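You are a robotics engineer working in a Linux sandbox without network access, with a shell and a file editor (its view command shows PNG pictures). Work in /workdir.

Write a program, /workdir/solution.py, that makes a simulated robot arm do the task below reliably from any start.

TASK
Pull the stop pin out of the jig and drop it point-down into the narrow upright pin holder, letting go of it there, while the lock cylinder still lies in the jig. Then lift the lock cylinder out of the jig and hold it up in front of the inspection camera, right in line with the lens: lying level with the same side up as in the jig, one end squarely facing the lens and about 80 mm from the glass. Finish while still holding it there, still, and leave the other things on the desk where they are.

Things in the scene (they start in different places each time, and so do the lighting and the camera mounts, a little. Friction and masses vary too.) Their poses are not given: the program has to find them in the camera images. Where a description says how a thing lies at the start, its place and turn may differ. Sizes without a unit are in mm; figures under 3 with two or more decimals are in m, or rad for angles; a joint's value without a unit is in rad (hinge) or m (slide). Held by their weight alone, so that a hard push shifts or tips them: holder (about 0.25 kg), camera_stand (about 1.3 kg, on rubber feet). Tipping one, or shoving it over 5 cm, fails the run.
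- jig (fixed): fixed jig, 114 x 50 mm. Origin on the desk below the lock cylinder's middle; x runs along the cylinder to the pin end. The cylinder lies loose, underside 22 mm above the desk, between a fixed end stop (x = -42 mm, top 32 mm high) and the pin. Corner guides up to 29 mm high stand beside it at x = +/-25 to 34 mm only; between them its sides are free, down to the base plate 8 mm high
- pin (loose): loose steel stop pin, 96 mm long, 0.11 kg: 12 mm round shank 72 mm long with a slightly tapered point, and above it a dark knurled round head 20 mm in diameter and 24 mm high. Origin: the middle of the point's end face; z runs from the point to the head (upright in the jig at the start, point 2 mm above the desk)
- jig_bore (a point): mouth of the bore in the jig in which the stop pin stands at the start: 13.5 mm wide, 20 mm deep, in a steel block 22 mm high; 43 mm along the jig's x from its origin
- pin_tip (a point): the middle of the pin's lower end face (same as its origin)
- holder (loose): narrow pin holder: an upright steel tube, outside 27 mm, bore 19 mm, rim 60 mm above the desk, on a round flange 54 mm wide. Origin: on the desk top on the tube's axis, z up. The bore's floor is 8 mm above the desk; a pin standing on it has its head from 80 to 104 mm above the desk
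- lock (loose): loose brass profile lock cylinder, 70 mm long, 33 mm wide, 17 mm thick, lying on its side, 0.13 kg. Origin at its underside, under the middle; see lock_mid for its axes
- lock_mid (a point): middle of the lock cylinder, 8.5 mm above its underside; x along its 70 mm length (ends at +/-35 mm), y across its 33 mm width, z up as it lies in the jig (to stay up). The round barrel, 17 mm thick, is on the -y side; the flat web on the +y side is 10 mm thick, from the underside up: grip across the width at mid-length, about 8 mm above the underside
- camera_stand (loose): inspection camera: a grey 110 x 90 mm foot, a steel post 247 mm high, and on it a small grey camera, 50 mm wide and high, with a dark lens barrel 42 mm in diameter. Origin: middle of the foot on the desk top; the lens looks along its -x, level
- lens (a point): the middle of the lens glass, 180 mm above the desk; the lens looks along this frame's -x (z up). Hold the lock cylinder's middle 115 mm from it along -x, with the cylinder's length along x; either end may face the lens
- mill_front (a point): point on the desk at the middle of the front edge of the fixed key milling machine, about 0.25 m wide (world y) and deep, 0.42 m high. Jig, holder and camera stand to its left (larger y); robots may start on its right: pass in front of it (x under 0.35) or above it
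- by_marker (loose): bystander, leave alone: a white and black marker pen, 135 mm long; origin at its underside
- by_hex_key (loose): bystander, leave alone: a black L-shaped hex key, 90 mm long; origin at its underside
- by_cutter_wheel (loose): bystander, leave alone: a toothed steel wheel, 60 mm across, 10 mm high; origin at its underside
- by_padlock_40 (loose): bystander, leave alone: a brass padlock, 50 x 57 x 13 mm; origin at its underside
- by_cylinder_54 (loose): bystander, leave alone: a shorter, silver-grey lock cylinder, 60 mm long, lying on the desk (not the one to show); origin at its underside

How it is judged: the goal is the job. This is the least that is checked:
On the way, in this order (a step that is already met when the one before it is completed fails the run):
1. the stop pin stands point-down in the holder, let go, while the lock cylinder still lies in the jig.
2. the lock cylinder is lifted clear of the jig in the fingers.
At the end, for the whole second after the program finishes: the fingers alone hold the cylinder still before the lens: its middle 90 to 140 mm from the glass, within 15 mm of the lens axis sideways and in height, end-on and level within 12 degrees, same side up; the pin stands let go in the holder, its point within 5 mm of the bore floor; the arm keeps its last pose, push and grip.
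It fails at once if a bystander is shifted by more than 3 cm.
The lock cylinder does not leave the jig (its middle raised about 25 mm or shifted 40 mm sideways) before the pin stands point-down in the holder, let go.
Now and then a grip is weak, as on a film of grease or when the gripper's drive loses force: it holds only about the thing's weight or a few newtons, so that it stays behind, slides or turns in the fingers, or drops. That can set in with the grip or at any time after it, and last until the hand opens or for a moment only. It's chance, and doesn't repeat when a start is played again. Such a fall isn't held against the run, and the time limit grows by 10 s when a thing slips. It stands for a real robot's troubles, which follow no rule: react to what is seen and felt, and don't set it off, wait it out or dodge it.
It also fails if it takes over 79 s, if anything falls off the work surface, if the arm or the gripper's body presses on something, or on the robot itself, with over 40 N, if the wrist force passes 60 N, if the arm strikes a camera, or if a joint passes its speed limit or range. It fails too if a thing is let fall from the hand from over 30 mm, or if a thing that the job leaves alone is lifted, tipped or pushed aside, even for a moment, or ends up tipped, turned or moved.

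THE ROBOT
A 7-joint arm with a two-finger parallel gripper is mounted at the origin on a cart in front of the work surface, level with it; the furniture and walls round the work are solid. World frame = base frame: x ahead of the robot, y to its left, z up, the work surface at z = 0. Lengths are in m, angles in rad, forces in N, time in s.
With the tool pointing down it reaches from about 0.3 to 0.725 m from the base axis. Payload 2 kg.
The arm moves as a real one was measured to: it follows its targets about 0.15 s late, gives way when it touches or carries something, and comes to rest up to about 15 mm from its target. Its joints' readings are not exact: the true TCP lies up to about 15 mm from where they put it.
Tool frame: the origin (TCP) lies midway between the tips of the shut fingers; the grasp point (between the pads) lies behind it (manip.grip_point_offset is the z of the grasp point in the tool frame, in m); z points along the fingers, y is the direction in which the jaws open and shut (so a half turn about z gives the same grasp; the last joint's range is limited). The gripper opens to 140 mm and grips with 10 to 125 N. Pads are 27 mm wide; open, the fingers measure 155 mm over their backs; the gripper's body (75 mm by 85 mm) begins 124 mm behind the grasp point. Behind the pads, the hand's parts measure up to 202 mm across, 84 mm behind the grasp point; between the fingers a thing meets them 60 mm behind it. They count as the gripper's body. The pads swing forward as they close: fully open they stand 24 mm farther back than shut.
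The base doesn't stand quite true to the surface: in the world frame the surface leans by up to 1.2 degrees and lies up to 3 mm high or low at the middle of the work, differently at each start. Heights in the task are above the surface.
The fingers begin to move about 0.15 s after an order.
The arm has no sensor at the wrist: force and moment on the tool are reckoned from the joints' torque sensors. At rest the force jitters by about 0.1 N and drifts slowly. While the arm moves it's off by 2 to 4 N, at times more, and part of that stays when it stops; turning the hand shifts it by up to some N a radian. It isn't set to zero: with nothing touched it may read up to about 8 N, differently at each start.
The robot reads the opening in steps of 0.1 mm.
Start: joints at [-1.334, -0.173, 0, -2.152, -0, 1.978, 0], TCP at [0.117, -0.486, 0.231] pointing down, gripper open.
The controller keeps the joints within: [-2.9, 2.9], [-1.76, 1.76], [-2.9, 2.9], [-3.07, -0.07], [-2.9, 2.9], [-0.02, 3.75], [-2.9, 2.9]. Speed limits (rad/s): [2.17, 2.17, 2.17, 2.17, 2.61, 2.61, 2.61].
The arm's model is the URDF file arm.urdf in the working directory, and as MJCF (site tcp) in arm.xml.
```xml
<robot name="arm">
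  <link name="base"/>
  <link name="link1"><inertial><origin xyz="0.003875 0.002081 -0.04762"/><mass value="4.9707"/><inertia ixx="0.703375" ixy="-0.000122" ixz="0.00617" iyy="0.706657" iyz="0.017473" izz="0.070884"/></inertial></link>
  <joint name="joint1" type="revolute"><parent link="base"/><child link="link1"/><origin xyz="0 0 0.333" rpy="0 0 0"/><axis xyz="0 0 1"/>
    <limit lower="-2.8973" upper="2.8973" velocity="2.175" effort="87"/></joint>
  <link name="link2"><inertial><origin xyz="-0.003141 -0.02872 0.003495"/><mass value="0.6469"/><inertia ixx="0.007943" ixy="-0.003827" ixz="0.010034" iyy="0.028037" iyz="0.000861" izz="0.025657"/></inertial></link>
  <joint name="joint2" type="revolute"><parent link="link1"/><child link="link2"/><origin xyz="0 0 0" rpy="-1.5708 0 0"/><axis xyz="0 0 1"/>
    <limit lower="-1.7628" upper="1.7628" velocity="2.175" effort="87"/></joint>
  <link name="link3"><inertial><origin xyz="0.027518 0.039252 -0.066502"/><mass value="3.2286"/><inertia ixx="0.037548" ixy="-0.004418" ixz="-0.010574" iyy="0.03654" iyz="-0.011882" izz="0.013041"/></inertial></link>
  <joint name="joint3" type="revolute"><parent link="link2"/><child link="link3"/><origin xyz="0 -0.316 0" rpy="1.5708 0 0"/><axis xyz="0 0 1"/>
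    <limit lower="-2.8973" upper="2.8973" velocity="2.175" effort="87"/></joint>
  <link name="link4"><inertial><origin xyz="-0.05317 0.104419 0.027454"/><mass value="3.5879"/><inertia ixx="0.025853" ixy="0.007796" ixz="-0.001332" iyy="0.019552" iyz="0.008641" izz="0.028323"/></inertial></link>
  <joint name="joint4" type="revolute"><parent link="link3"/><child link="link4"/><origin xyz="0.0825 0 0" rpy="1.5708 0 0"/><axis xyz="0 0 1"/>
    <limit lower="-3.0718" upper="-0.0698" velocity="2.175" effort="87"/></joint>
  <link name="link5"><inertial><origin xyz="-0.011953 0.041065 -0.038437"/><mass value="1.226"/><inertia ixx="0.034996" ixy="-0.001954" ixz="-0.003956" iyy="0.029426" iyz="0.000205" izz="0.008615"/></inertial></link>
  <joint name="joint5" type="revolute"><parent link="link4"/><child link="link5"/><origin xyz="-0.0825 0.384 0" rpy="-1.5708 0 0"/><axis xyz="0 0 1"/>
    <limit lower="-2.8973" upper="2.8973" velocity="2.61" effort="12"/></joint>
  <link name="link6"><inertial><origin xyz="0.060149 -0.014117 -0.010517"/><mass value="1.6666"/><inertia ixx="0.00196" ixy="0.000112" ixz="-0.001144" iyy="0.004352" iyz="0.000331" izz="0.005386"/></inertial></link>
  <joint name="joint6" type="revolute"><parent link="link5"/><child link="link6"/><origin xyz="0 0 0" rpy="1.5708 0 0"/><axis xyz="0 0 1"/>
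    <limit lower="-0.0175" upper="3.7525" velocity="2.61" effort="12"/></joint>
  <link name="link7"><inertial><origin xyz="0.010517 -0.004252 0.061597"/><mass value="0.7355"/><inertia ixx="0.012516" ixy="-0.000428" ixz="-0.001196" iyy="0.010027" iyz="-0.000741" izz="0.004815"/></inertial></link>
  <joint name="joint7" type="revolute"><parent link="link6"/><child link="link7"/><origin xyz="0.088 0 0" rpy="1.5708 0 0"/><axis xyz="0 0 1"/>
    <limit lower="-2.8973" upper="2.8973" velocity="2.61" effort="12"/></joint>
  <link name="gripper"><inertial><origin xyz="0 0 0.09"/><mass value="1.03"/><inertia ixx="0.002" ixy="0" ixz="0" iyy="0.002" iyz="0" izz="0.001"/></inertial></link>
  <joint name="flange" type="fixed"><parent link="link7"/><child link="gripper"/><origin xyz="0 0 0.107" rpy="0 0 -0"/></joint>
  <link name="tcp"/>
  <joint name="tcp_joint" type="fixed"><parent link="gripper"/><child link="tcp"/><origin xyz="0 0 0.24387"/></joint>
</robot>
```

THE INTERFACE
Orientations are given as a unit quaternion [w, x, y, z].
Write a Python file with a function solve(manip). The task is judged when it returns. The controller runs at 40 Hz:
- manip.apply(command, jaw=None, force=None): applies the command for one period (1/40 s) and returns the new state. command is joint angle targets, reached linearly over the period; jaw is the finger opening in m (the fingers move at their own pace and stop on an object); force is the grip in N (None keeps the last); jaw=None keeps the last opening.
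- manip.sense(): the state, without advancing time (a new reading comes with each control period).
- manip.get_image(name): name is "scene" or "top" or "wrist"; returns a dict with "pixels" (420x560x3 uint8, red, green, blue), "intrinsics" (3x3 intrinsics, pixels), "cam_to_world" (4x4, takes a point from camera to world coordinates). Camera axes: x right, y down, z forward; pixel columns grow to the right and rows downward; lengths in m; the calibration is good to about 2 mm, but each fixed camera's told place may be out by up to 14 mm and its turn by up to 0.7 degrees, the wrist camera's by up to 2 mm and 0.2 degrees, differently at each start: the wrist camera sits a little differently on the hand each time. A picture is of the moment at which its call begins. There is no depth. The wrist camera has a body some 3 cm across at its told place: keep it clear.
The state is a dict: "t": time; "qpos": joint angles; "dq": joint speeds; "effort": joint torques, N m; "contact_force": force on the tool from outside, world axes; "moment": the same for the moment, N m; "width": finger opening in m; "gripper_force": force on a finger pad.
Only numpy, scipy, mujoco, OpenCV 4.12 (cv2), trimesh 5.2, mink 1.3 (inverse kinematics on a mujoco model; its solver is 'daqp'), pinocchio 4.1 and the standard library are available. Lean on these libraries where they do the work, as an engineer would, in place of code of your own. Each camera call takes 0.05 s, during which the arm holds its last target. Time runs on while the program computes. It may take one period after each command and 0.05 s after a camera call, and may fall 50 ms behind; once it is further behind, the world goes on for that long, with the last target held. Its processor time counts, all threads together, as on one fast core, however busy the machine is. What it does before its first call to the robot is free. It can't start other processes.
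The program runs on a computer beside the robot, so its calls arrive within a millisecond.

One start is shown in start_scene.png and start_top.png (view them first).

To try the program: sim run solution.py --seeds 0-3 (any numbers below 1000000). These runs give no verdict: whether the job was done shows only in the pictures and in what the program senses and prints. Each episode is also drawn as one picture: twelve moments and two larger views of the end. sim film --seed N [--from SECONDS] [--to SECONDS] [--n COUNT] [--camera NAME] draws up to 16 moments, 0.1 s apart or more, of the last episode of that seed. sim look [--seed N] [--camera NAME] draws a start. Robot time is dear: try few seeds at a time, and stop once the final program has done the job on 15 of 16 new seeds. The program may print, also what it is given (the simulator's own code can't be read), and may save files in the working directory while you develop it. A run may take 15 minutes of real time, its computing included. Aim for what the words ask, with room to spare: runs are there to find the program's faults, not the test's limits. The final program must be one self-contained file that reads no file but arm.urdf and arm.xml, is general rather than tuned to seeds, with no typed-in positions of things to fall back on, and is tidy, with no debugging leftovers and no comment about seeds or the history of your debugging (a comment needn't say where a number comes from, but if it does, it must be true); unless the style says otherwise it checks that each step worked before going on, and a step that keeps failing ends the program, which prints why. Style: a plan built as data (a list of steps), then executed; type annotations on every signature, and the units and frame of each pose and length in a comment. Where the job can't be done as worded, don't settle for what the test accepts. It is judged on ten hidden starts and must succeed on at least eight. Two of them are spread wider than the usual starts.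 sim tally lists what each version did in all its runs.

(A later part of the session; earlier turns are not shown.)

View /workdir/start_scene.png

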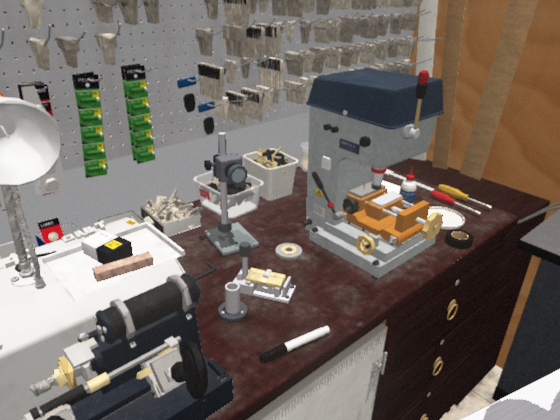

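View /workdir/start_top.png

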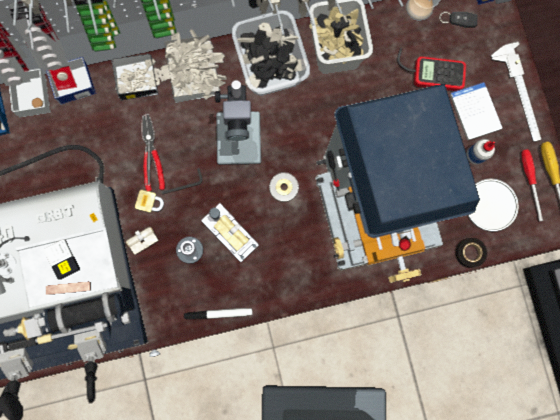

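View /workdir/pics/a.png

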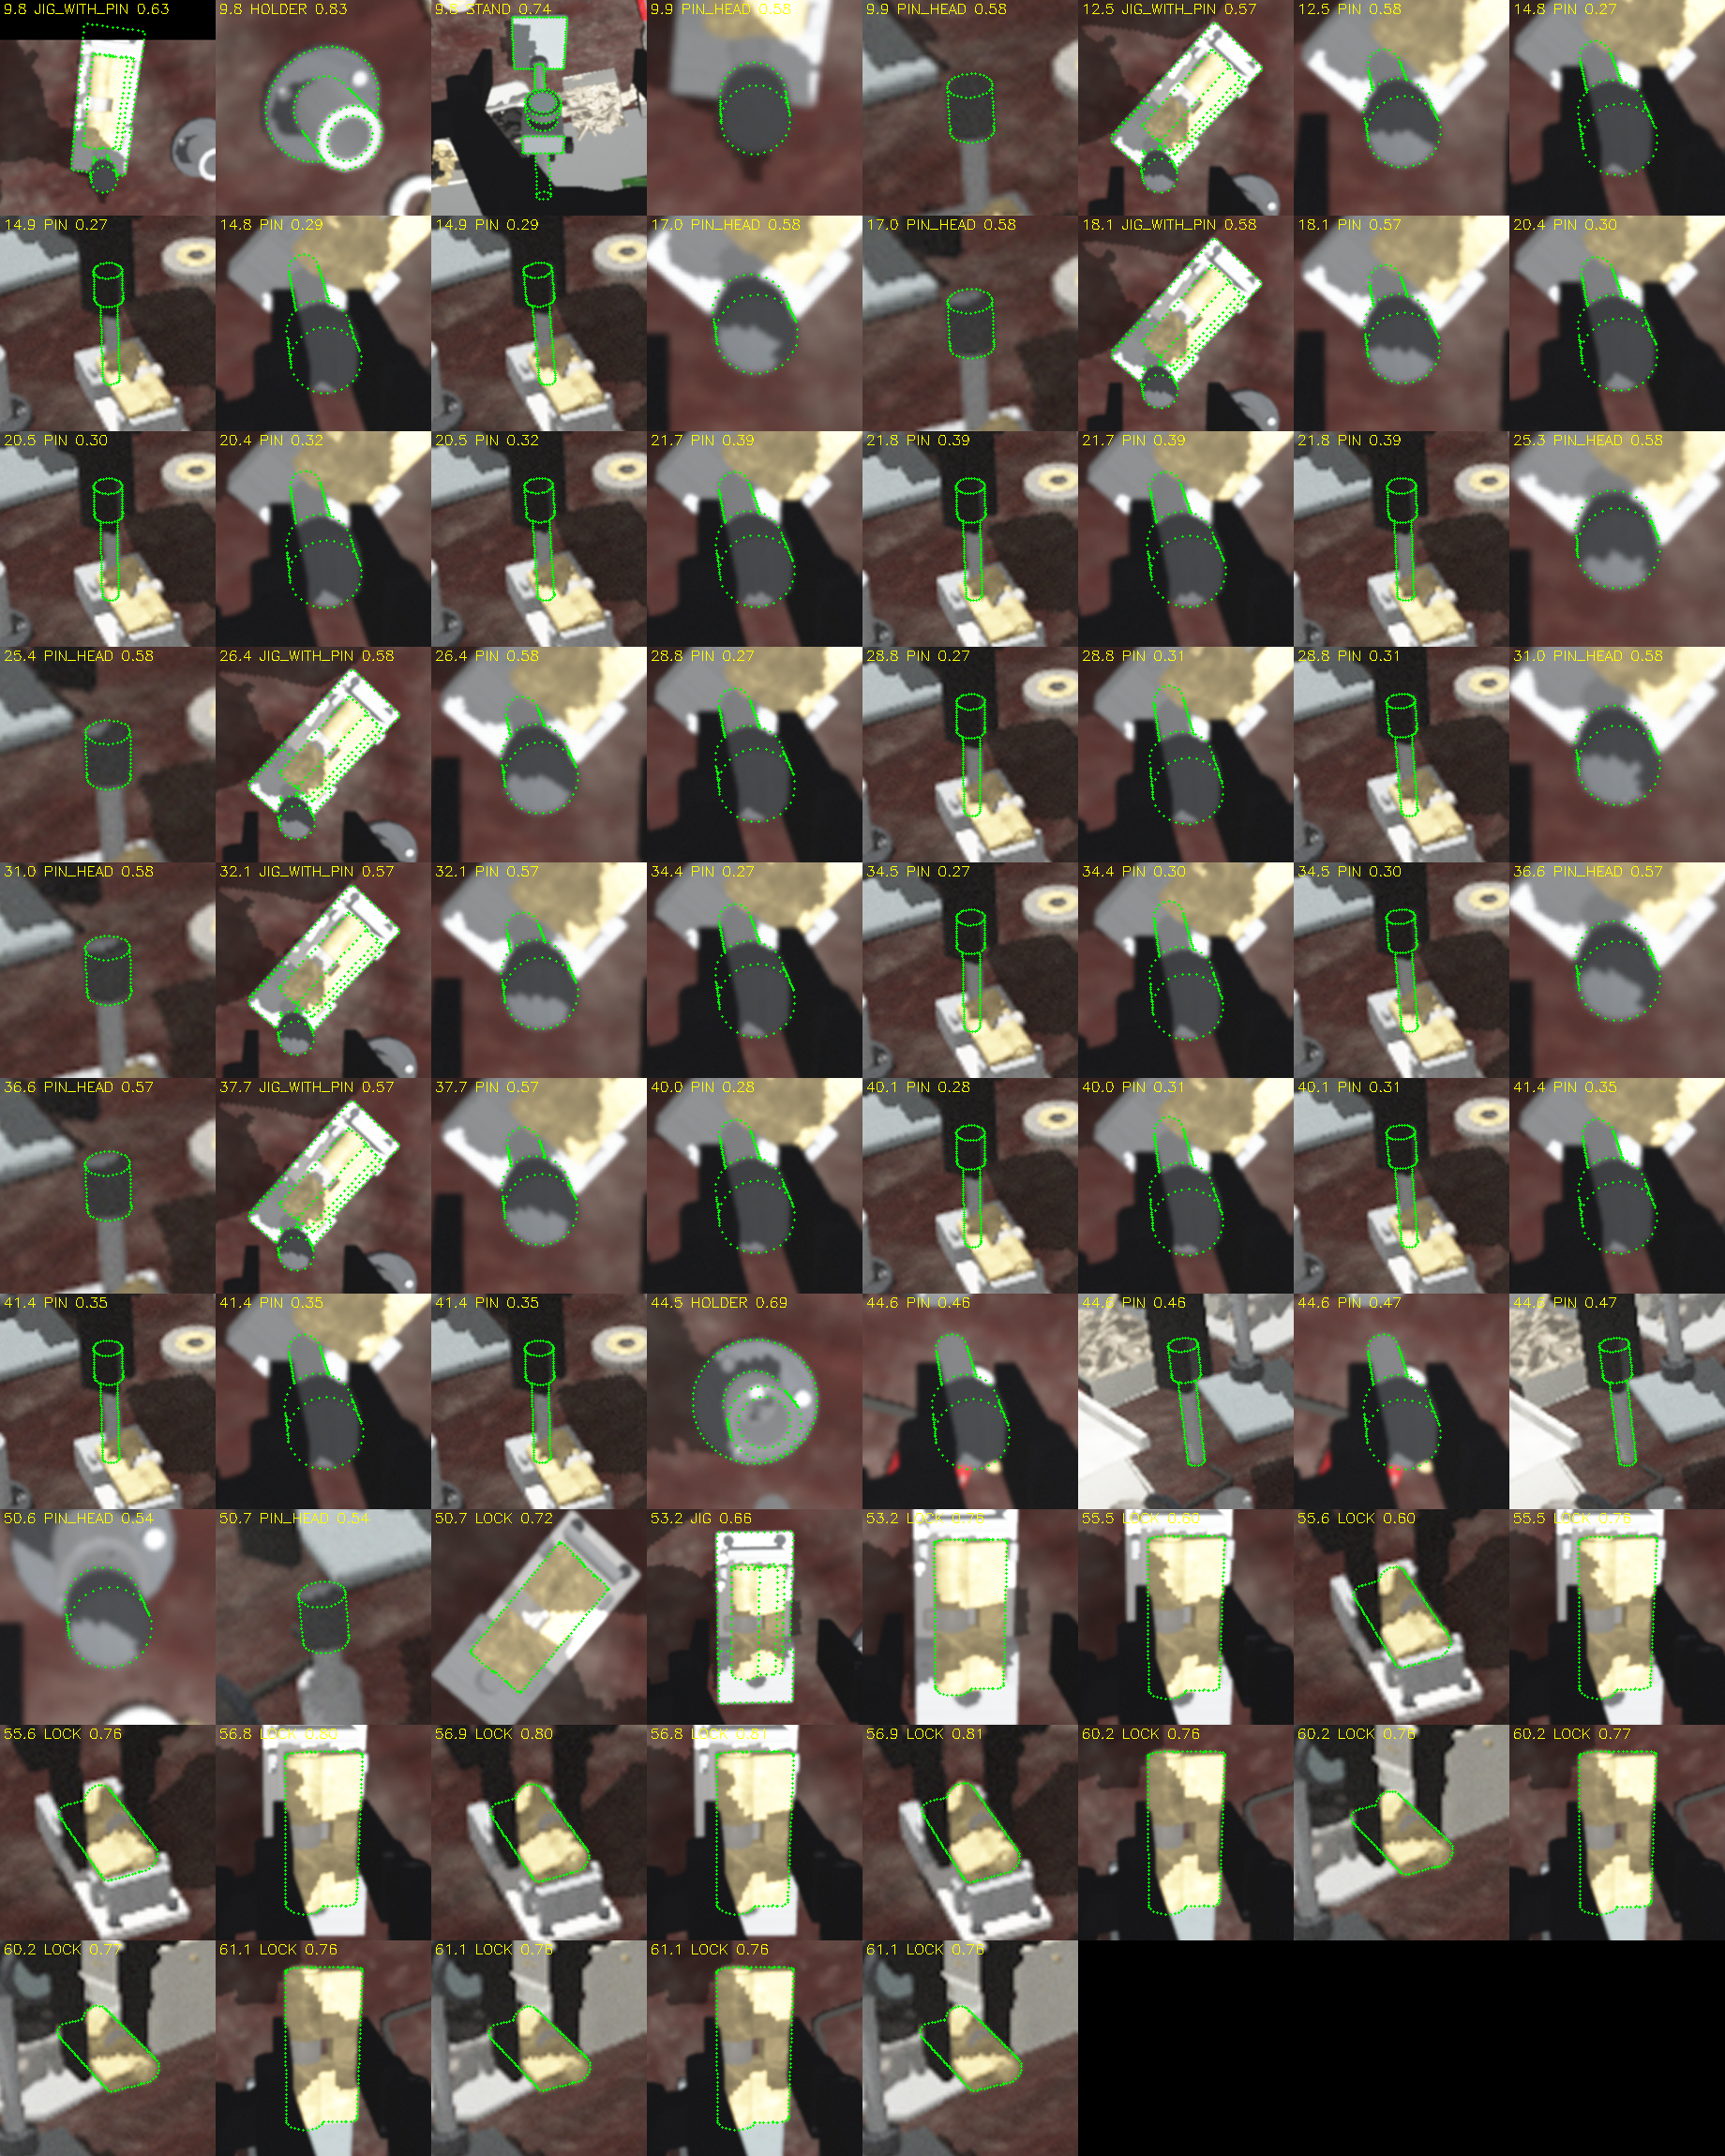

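```bash
cd /workdir; python dev/trk.py 0 37 64; python -c "
import pickle
L=pickle.load(open('data/r0.pkl','rb'))
print([(round(s['t'],2),round(s['width']*1000,1),round(s['gripper_force'],1)) for u,s,w,k in L['log'][::3] if 19.8<s['t']<23.3])"
```

View /workdir/pics/b.png

View /workdir/pics/film_40_0.png

```text
[(19.81, 42.2, 0.0), (19.88, 35.8, 0.0), (19.96, 29.1, 0.0), (20.03, 22.5, 0.0), (20.11, 16.9, 33.0), (20.18, 16.1, 49.0), (20.26, 16.1, 49.2), (20.33, 16.1, 49.1), (20.41, 17.3, 24.3), (20.89, 17.4, 23.2), (20.97, 17.4, 23.2), (21.04, 17.4, 23.2), (21.12, 17.4, 23.2), (21.19, 17.4, 23.2), (21.27, 17.4, 23.2), (21.34, 17.4, 23.2), (21.42, 17.4, 23.2), (21.49, 17.4, 23.2), (21.57, 17.4, 23.2), (21.64, 17.4, 23.2), (21.72, 17.4, 23.2), (22.32, 17.4, 23.2), (22.39, 17.4, 23.2), (22.47, 17.4, 23.2), (22.54, 17.4, 23.2), (22.62, 17.4, 23.1), (22.69, 17.4, 23.1), (22.77, 17.4, 23.3), (22.84, 17.4, 23.1), (22.92, 17.4, 23.1), (22.99, 17.4, 23.1), (23.07, 17.4, 23.1), (23.14, 17.4, 23.1), (23.22, 17.4, 23.1), (23.29, 17.4, 23.1)]
```

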